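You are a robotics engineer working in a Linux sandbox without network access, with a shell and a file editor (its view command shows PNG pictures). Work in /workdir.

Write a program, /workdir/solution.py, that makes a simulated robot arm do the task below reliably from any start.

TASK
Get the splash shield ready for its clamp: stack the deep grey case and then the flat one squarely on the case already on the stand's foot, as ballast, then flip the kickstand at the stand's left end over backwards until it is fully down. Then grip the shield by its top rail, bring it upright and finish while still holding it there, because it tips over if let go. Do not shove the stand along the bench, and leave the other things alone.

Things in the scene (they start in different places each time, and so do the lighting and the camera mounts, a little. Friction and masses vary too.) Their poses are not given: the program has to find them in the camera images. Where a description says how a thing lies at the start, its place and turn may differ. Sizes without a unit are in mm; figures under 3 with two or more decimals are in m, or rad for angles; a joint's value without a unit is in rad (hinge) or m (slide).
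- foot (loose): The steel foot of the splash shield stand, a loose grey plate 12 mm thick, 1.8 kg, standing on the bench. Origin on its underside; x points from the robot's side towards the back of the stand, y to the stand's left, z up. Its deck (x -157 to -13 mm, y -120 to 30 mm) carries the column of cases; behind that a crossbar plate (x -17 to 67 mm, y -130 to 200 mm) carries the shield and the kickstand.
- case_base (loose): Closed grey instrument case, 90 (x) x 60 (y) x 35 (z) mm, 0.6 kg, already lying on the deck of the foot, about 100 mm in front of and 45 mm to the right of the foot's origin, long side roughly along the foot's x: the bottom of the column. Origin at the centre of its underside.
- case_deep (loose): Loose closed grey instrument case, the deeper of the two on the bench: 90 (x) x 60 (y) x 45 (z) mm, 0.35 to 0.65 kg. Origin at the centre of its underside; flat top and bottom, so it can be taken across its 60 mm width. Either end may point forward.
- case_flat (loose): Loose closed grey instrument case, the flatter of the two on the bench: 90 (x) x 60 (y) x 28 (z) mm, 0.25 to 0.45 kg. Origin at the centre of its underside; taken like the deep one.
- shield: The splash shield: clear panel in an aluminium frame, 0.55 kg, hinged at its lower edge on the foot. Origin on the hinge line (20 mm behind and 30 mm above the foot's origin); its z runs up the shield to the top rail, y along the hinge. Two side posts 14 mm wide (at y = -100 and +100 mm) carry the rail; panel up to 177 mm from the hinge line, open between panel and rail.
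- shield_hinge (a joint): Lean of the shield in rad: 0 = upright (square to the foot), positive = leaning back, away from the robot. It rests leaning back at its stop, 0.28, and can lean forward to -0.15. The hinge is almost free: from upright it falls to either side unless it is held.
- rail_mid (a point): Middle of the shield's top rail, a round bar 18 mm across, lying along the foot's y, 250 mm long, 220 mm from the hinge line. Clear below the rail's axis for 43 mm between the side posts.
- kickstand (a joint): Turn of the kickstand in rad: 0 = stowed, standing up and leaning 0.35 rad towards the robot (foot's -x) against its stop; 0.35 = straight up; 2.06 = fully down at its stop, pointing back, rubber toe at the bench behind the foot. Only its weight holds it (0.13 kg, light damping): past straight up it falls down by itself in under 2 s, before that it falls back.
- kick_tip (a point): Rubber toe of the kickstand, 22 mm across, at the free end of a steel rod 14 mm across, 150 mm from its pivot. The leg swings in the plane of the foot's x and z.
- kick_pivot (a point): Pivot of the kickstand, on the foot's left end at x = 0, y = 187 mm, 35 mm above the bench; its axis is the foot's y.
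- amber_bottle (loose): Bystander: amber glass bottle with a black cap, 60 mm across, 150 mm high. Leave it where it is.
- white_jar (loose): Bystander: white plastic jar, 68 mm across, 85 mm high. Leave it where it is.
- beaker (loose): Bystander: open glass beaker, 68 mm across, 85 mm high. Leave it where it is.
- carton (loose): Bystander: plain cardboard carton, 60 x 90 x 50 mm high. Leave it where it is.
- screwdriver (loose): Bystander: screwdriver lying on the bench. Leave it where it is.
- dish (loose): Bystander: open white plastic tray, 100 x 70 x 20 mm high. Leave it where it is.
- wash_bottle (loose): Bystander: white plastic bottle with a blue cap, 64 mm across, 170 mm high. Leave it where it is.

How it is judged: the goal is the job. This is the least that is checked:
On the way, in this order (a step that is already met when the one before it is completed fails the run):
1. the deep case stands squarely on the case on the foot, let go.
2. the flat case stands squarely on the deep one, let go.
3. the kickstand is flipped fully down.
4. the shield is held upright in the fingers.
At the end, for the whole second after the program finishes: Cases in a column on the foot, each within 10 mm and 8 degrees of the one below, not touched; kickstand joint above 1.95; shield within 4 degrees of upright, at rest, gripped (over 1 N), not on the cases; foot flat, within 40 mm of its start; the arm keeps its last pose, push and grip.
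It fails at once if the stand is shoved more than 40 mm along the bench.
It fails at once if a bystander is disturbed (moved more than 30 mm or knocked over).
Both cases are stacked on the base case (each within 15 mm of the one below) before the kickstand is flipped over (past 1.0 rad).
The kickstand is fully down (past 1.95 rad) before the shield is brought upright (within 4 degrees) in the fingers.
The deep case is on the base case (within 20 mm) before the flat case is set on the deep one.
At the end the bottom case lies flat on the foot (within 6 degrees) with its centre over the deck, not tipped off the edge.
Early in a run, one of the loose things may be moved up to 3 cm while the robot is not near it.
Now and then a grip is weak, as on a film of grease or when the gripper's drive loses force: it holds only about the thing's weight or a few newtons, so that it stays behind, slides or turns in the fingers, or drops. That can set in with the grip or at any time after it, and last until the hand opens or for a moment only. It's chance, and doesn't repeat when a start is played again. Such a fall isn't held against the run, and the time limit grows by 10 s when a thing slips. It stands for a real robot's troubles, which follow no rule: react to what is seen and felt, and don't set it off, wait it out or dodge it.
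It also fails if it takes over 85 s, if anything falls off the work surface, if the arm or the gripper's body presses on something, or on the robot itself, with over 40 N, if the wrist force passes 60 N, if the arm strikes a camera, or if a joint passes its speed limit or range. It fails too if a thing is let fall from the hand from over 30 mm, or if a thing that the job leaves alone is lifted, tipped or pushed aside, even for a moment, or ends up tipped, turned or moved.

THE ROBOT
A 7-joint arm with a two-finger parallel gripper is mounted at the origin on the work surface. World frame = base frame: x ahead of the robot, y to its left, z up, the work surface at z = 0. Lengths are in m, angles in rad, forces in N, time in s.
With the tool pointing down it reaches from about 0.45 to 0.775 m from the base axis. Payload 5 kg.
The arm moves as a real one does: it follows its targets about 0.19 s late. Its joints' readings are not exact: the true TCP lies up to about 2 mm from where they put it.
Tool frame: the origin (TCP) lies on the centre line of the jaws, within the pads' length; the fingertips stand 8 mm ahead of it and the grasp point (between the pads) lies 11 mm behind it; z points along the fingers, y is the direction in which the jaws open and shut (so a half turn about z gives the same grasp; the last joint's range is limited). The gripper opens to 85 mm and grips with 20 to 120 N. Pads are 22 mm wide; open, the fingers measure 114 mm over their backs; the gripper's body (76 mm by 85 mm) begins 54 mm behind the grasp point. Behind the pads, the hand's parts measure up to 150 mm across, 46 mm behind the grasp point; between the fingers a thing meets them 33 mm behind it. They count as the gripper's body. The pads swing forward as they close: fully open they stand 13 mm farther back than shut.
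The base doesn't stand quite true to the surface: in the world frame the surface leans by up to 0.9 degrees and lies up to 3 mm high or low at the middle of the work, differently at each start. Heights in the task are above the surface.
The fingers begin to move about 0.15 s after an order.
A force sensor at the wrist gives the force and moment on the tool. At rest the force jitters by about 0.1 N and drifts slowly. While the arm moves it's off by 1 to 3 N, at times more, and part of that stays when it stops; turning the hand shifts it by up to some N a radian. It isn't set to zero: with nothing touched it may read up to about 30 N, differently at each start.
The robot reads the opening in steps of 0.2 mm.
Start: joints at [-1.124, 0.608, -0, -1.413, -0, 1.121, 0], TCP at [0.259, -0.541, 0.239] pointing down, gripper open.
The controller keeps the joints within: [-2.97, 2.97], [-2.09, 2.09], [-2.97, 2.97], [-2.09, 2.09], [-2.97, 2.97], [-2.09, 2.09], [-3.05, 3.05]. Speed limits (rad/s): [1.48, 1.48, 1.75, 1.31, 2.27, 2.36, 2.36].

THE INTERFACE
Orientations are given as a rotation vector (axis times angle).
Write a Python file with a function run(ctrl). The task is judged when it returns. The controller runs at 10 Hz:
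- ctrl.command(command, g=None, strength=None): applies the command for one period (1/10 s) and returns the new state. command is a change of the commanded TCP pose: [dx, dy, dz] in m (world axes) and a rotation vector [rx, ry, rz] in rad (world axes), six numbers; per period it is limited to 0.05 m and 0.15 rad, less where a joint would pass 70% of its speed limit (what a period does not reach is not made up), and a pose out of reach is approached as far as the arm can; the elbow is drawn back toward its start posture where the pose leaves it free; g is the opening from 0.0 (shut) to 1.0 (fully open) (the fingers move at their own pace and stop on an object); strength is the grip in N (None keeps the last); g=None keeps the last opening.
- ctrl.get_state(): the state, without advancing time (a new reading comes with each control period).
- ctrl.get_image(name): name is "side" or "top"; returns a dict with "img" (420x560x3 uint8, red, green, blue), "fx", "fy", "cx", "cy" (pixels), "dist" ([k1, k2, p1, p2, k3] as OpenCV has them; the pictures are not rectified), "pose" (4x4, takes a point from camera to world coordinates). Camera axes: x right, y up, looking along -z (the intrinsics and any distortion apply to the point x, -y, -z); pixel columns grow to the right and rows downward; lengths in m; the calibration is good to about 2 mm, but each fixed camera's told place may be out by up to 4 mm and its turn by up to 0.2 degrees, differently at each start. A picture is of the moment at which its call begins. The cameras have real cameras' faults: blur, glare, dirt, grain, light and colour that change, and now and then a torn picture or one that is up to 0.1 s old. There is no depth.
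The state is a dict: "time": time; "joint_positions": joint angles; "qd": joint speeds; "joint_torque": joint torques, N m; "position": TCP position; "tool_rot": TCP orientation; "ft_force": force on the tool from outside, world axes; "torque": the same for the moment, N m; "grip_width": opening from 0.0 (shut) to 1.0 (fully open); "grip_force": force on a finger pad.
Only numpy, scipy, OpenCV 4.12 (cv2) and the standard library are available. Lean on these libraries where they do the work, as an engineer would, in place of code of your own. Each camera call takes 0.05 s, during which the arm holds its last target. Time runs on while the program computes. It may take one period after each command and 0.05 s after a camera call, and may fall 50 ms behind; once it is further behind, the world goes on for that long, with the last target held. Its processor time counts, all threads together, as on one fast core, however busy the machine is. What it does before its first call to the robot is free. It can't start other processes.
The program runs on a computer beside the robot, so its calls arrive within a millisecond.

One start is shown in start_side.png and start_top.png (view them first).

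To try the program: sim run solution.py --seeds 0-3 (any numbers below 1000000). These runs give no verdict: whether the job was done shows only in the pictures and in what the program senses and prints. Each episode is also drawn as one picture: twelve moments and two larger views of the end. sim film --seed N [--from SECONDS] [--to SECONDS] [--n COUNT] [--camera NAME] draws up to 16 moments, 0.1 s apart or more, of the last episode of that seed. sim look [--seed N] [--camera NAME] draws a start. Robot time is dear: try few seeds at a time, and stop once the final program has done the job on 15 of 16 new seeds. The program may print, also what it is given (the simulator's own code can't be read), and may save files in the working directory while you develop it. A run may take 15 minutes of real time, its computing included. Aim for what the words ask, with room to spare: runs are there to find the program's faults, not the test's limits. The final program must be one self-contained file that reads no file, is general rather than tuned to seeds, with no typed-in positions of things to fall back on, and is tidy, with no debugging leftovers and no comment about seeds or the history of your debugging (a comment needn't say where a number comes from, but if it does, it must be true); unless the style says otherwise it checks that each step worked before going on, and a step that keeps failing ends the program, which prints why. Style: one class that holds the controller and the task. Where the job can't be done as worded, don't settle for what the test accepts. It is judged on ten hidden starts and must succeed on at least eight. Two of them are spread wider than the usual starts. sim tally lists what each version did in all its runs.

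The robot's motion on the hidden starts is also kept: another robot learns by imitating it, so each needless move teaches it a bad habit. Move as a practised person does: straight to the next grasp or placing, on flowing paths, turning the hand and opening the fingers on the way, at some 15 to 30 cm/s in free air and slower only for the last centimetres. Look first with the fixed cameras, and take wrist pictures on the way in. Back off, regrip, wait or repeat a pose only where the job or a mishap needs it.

View /workdir/start_side.png

View /workdir/start_top.png

```bash
cd /workdir; ls -la; sim --help; sim run --help; sim look --help; sim film --help; nproc; python3 -V; python3 -c "import cv2,scipy,numpy;print(cv2.__version__,scipy.__version__,numpy.__version__)"; pip list 2>/dev/null
```

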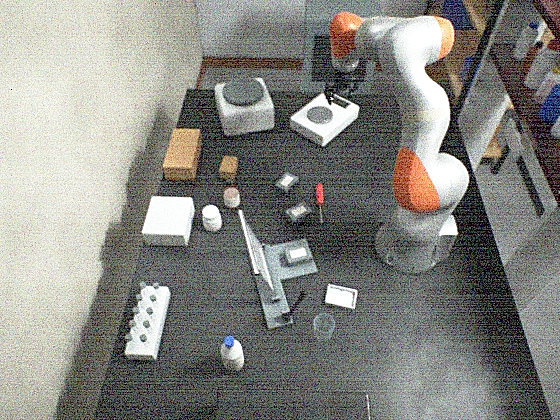

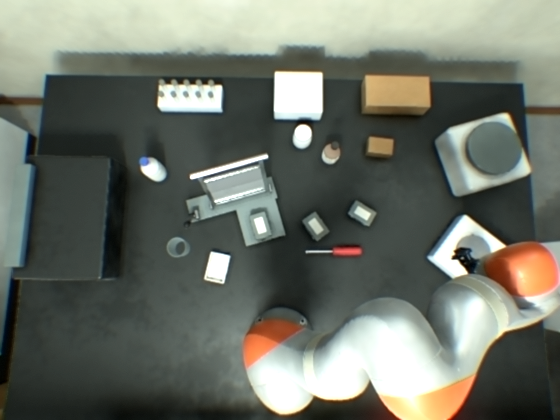

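```text
total 892
drwxr-xr-x  3 agent agent   4096 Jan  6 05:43 .
drwxr-xr-x 23 root  root    4096 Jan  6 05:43 ..
drwxr-xr-x  2 agent agent   4096 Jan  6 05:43 pics
-rw-r--r--  1 agent agent 632950 Jan  1  1970 start_side.png
-rw-r--r--  1 agent agent 263828 Jan  1  1970 start_top.png
usage: sim [-h] {run,look,film,tally} ...

positional arguments:
  {run,look,film,tally}

options:
  -h, --help            show this help message and exit
usage: sim run [-h] [--seeds SEEDS] [--film] program

positional arguments:
  program

options:
  -h, --help     show this help message and exit
  --seeds SEEDS
  --film
usage: sim look [-h] [--seed SEED] [--camera CAMERA]

options:
  -h, --help       show this help message and exit
  --seed SEED
  --camera CAMERA
usage: sim film [-h] [--seed SEED] [--from START] [--to STOP] [--n N]
                [--camera CAMERA]

options:
  -h, --help       show this help message and exit
  --seed SEED
  --from START
  --to STOP
  --n N
  --camera CAMERA
4
Python 3.13.15
4.12.0 1.16.1 2.3.5
```

```bash
cd /workdir; ls pics; sim look --seed 1; sim look --seed 2 --camera top; mkdir -p data
cat > grab.py <<'E'
import numpy as np, pickle, time, os
def run(ctrl):
    s=ctrl.get_state()
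    print(s)
    out={'s':s,'top':[],'side':[]}
    for i in range(6):
        for n in ('top','side'):
            out[n].append(ctrl.get_image(n))
    for n in ('top','side'):
        print({k:v for k,v in out[n][0].items() if k!='img'})
    print(ctrl.get_state()['time'], os.getcwd(), dir(ctrl))
    k=len(os.listdir('/workdir/data'))
    pickle.dump(out,open('/workdir/data/g_%d.pkl'%time.time_ns(),'wb'))
E
time sim run grab.py --seeds 0-1; ls data pics
```

```text
picture: /workdir/pics/look_1.png
picture: /workdir/pics/look_2.png
seed 0: ran (1.9 s)
  peaks (forces smoothed over 0.04 s; joint_speed as a share of its limit): {'wrist_N': 0.03, 'joint_speed': 0.0}
  printed:
    {'time': 0.0, 'joint_positions': array([-1.12402081e+00,  6.07788622e-01,  3.97202731e-05, -1.41319174e+00,
            6.54846243e-08,  1.12054644e+00,  3.92126403e-05]), 'qd': array([-0.00105139, -0.00039172, -0.00079453,  0.00038872,  0.00027994,
            0.00139927,  0.00028225]), 'joint_torque': array([-1.99862893e-01, -5.80247546e+01, -5.62910348e-01,  2.39999451e+01,
           -6.53562311e-01, -1.16415380e-02,  1.92761472e-02]), 'position': array([ 0.25925967, -0.54110498,  0.2393309 ]), 'tool_rot': array([ 2.65835119e+00, -1.67411881e+00,  1.06566695e-04]), 'ft_force': array([  4.57019648,   8.88185835, -14.88335995]), 'torque': array([ 0.27673408, -0.016075  ,  0.07343678]), 'grip_force': 0.0, 'grip_width': 0.9996955503512879}
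    {'fx': 384.58, 'fy': 384.58, 'cx': 279.5, 'cy': 209.5, 'dist': array([-0.05,  0.06,  0.  ,  0.  ,  0.  ]), 'pose': array([[-0.00588494,  0.98540998, -0.1700957 ,  0.25951342],
           [-0.99995978, -0.0069502 , -0.00566798, -0.01834054],
           [-0.00676748,  0.1700555 ,  0.98541125,  1.41119978],
           [ 0.        ,  0.        ,  0.        ,  1.        ]])}
    {'fx': 445.46250000000003, 'fy': 445.46250000000003, 'cx': 277.575, 'cy': 215.7125, 'dist': array([-0.0003,  0.    ,  0.    ,  0.    ,  0.    ]), 'pose': array([[-0.99837285,  0.05123059, -0.02504142,  0.43744058],
           [-0.05554174, -0.77420192,  0.63049702,  0.97289778],
           [ 0.01291362,  0.63086196,  0.77578762,  1.36737911],
           [ 0.        ,  0.        ,  0.        ,  1.        ]])}
    0.6 /workdir ['MotionError', '__class__', '__delattr__', '__dict__', '__dir__', '__doc__', '__eq__', '__format__', '__ge__', '__getattribute__', '__getstate__', '__gt__', '__hash__', '__init__', '__init_subclass__', '__le__', '__lt__', '__module__', '__ne__', '__new__', '__reduce__', '__reduce_ex__', '__repr__', '__setattr__', '__sizeof__', '__str__', '__subclasshook__', '__weakref__', 'command', 'get_image', 'get_state']
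seed 1: ran (1.9 s)
  peaks (forces smoothed over 0.04 s; joint_speed as a share of its limit): {'wrist_N': 0.03, 'joint_speed': 0.0}
  printed:
    {'time': 0.0, 'joint_positions': array([-1.12399549e+00,  6.07811692e-01,  4.73008621e-06, -1.41321671e+00,
            6.89587036e-06,  1.12061304e+00, -1.05458077e-05]), 'qd': array([-0.00084972, -0.00029359,  0.00130568,  0.00022824,  0.00084626,
            0.00071538,  0.00055501]), 'joint_torque': array([ 6.73847695e-01, -5.81038812e+01, -1.39238052e-01,  2.39803411e+01,
           -5.96316694e-01,  4.87007464e-03,  1.89444583e-02]), 'position': array([ 0.25924266, -0.54107563,  0.23930806]), 'tool_rot': array([-2.65837253e+00,  1.67405171e+00,  5.73907811e-05]), 'ft_force': array([ 1.34971434, -8.39750436, -3.83599154]), 'torque': array([ 0.02338997, -0.00581329,  0.00427405]), 'grip_force': 0.0, 'grip_width': 0.9996955503512879}
    {'fx': 384.58, 'fy': 384.58, 'cx': 279.5, 'cy': 209.5, 'dist': array([-0.05,  0.06,  0.  ,  0.  ,  0.  ]), 'pose': array([[-1.99818814e-02,  9.86024885e-01, -1.65395438e-01,
             2.61915075e-01],
           [-9.99797566e-01, -2.00963964e-02,  9.81220422e-04,
             4.43734019e-03],
           [-2.35634454e-03,  1.65381563e-01,  9.86226843e-01,
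             1.43378737e+00],
           [ 0.00000000e+00,  0.00000000e+00,  0.00000000e+00,
             1.00000000e+00]])}
    {'fx': 445.46250000000003, 'fy': 445.46250000000003, 'cx': 277.575, 'cy': 215.7125, 'dist': array([-0.0003,  0.    ,  0.    ,  0.    ,  0.    ]), 'pose': array([[-0.99980154,  0.01441247, -0.01375329,  0.45362255],
           [-0.01986589, -0.77290649,  0.63420888,  0.99994343],
           [-0.00148949,  0.63435624,  0.77303942,  1.37006016],
           [ 0.        ,  0.        ,  0.        ,  1.        ]])}
    0.6 /workdir ['MotionError', '__class__', '__delattr__', '__dict__', '__dir__', '__doc__', '__eq__', '__format__', '__ge__', '__getattribute__', '__getstate__', '__gt__', '__hash__', '__init__', '__init_subclass__', '__le__', '__lt__', '__module__', '__ne__', '__new__', '__reduce__', '__reduce_ex__', '__repr__', '__setattr__', '__sizeof__', '__str__', '__subclasshook__', '__weakref__', 'command', 'get_image', 'get_state']
2 run
data:
g_1799214261506755001.pkl
g_1799214262989270462.pkl

pics:
look_1.png
look_2.png

real	0m10.568s
user	0m0.043s
sys	0m0.012s
```

```bash
cd /workdir; sim run grab.py --seeds 2-11 | grep -c ran; sim tally; i=0; for f in $(ls data/g_*); do mv $f data/s$i.pkl; i=$((i+1)); done
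cat > v.py <<'E'
import pickle,numpy as np,cv2
def load(i): return pickle.load(open(f'data/s{i}.pkl','rb'))
def proj(c,P):
    T=np.linalg.inv(c['pose']); p=(np.asarray(P,float).reshape(-1,3)@T[:3,:3].T+T[:3,3])*[1,-1,-1]
    K=np.array([[c['fx'],0,c['cx']],[0,c['fy'],c['cy']],[0,0,1]])
    return cv2.projectPoints(p,np.zeros(3),np.zeros(3),K,c['dist'])[0][:,0]
if __name__=='__main__':
  for n in('top','side'):
    ims=[]
    for i in range(12):
        d=load(i); m=np.mean([c['img'] for c in d[n]],0).astype(np.uint8)
        u,v=proj(d[n][0],[.6,0,0])[0].astype(int)
        ims.append(cv2.resize(m[v-100:v+100,u-140:u+140],None,fx=2,fy=2,interpolation=cv2.INTER_CUBIC))
    cv2.imwrite(f'm_{n}.png',np.vstack([np.hstack(ims[k:k+3]) for k in range(0,12,3)])[...,::-1])
E
python3 v.py
```

View /workdir/m_top.png

View /workdir/m_side.png

```text
10
version 1, grab.py: 12 runs, on seeds 0-11; peak wrist force 0 N, highest fall 0 mm, largest shift of a thing to be left alone 0 mm
The program as it stands hasn't run.
```

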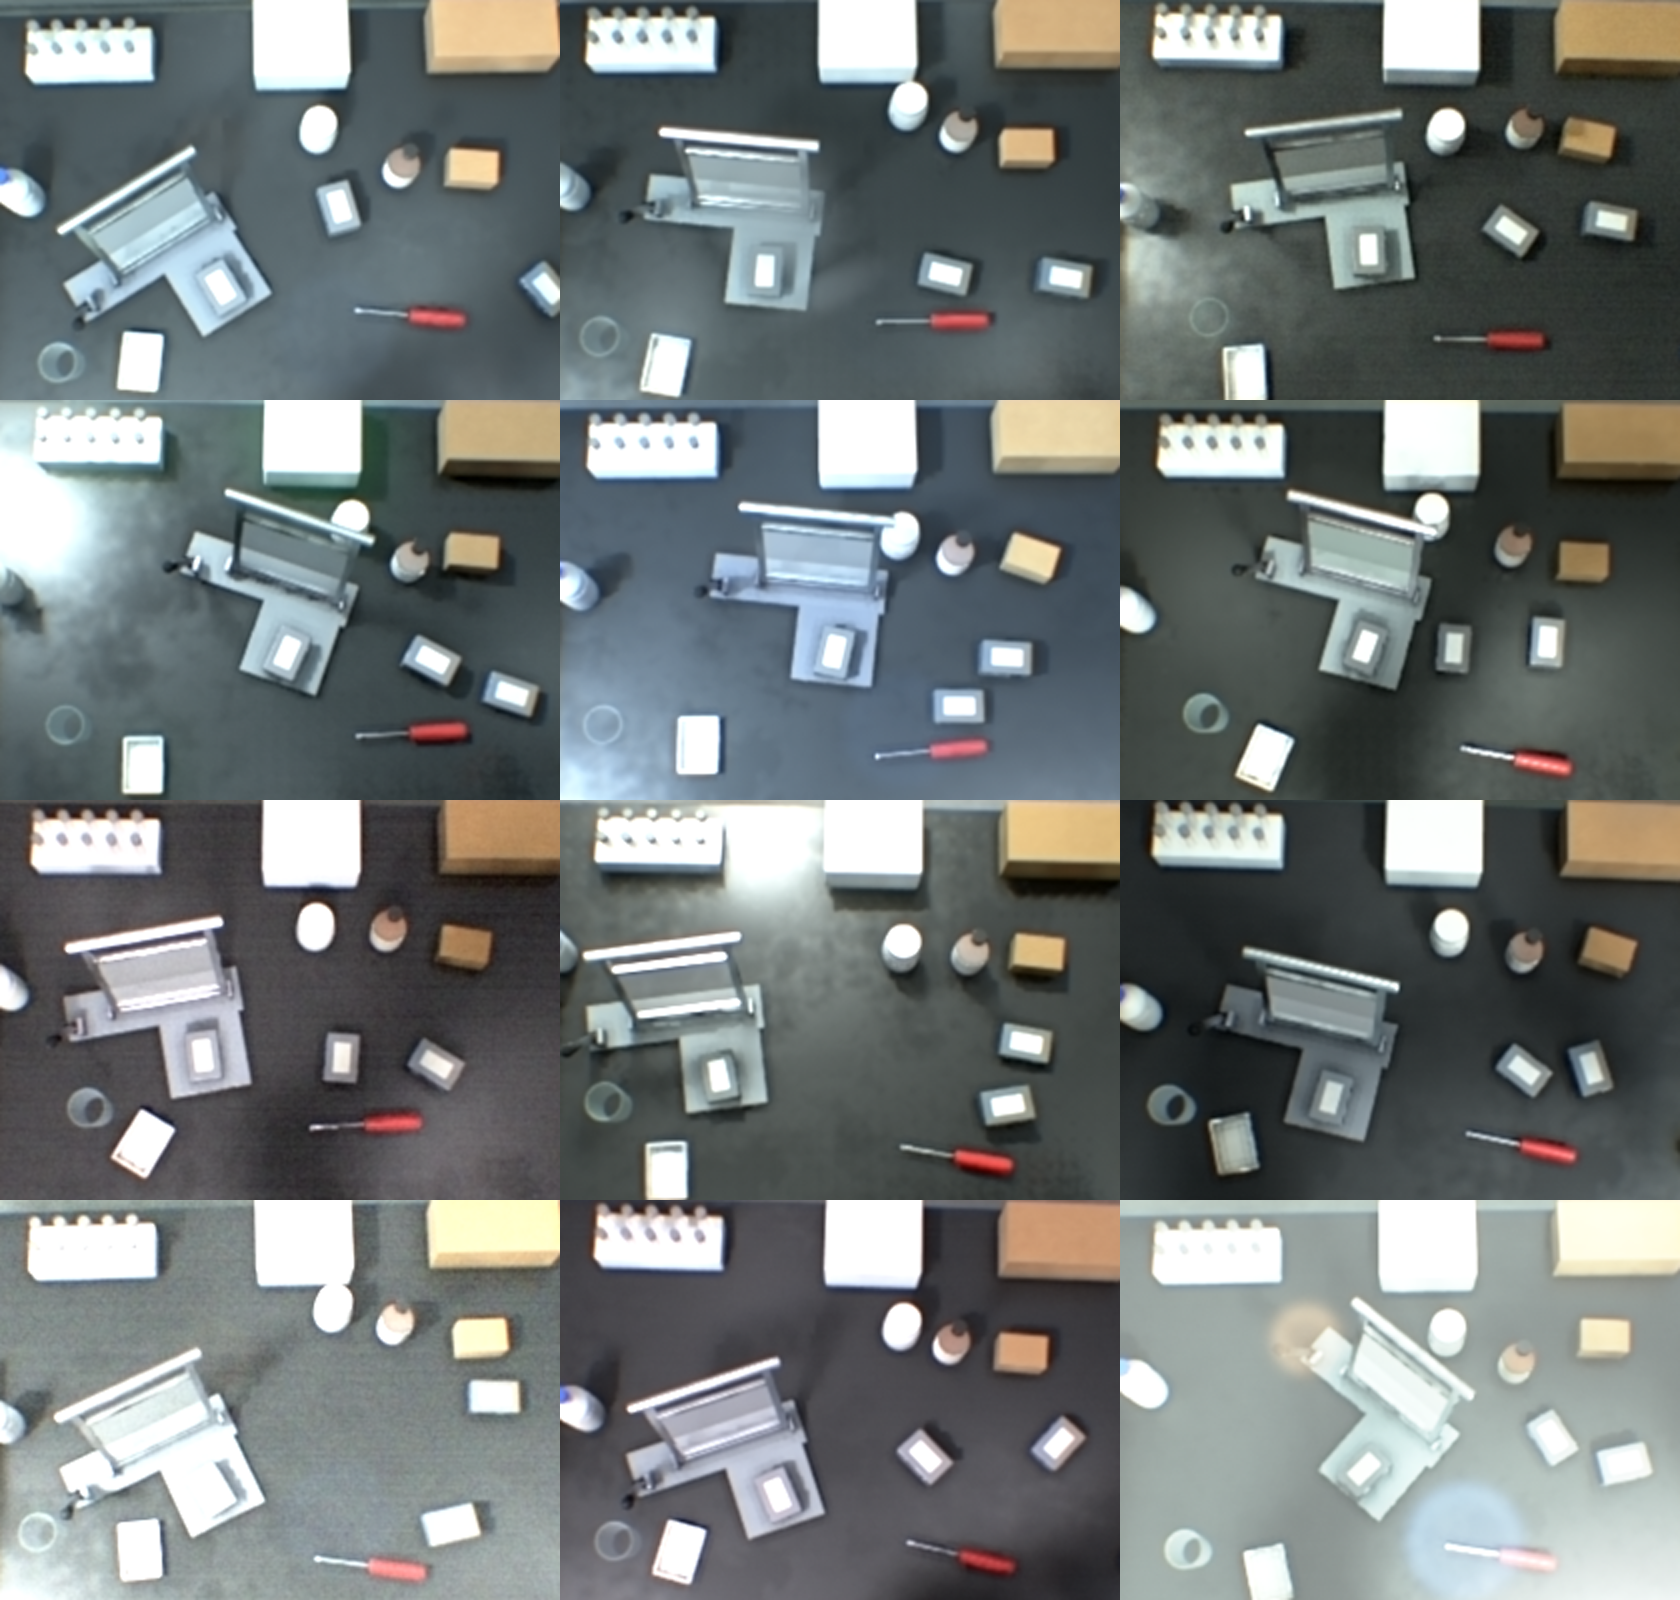

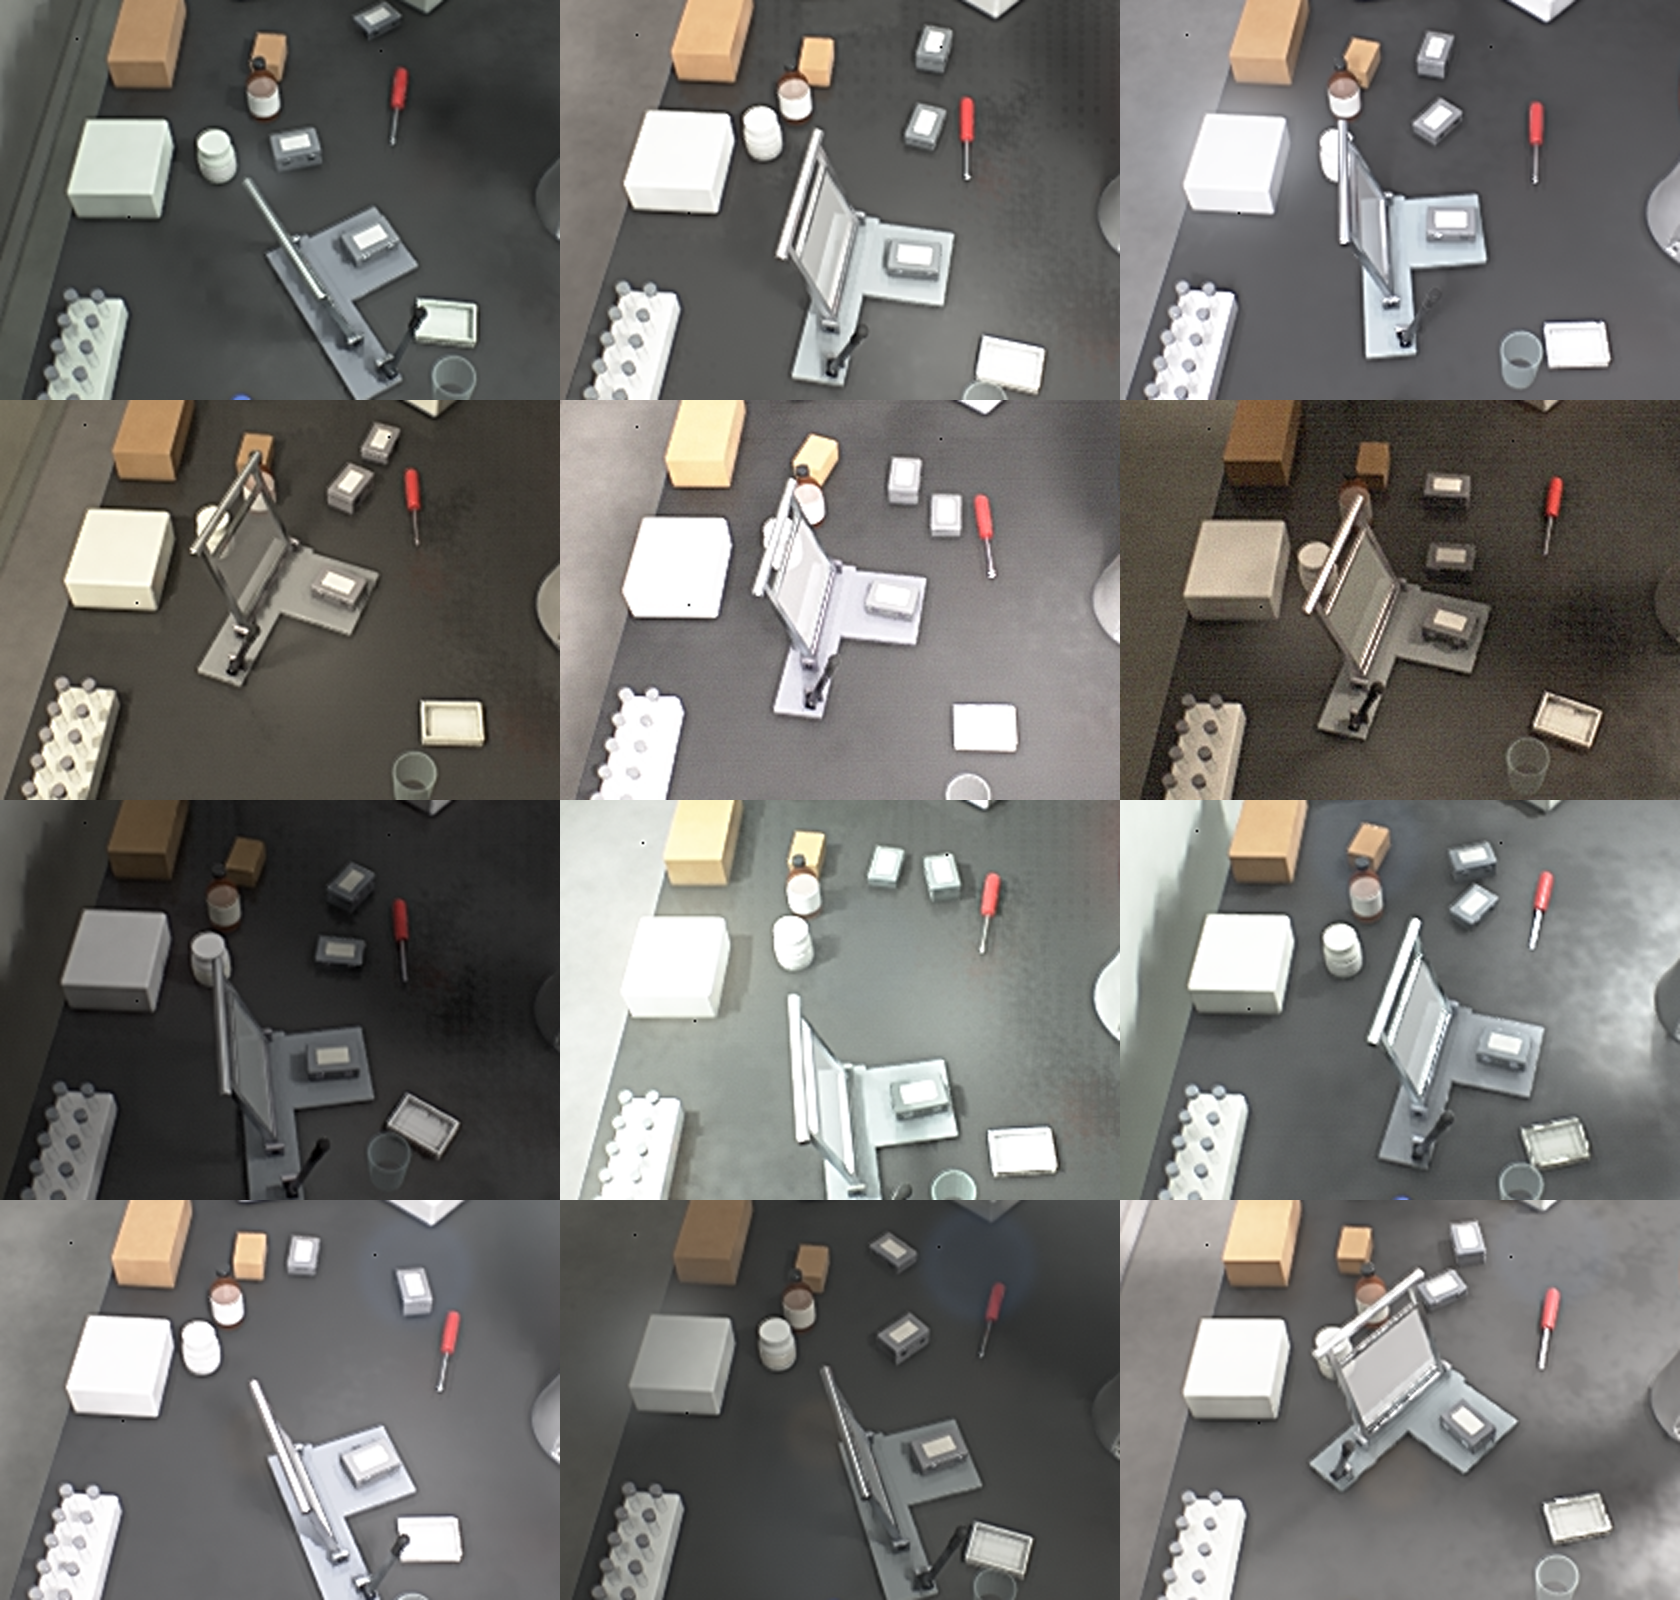

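```bash
cd /workdir; cat > z.py <<'E'
from v import *
rows=[]
for i in (1,4):
    d=load(i); r=[]
    for n in('top','side'):
        m=np.mean([c['img'] for c in d[n]],0).astype(np.uint8)
        u,v=proj(d[n][0],[.58,-0.02,0.03])[0].astype(int)
        r.append(cv2.resize(m[v-85:v+85,u-115:u+115] if n=='top' else m[v-95:v+95,u-75:u+55],None,fx=5,fy=5,interpolation=cv2.INTER_CUBIC))
    r[0]=np.pad(r[0],((0,100),(0,0),(0,0)))
    cv2.imwrite(f'z{i}.png',np.hstack(r)[...,::-1])
E
python3 z.py; ls pics
```

View /workdir/z1.png

View /workdir/pics/look_1.png

```text
look_1.png
look_2.png
```

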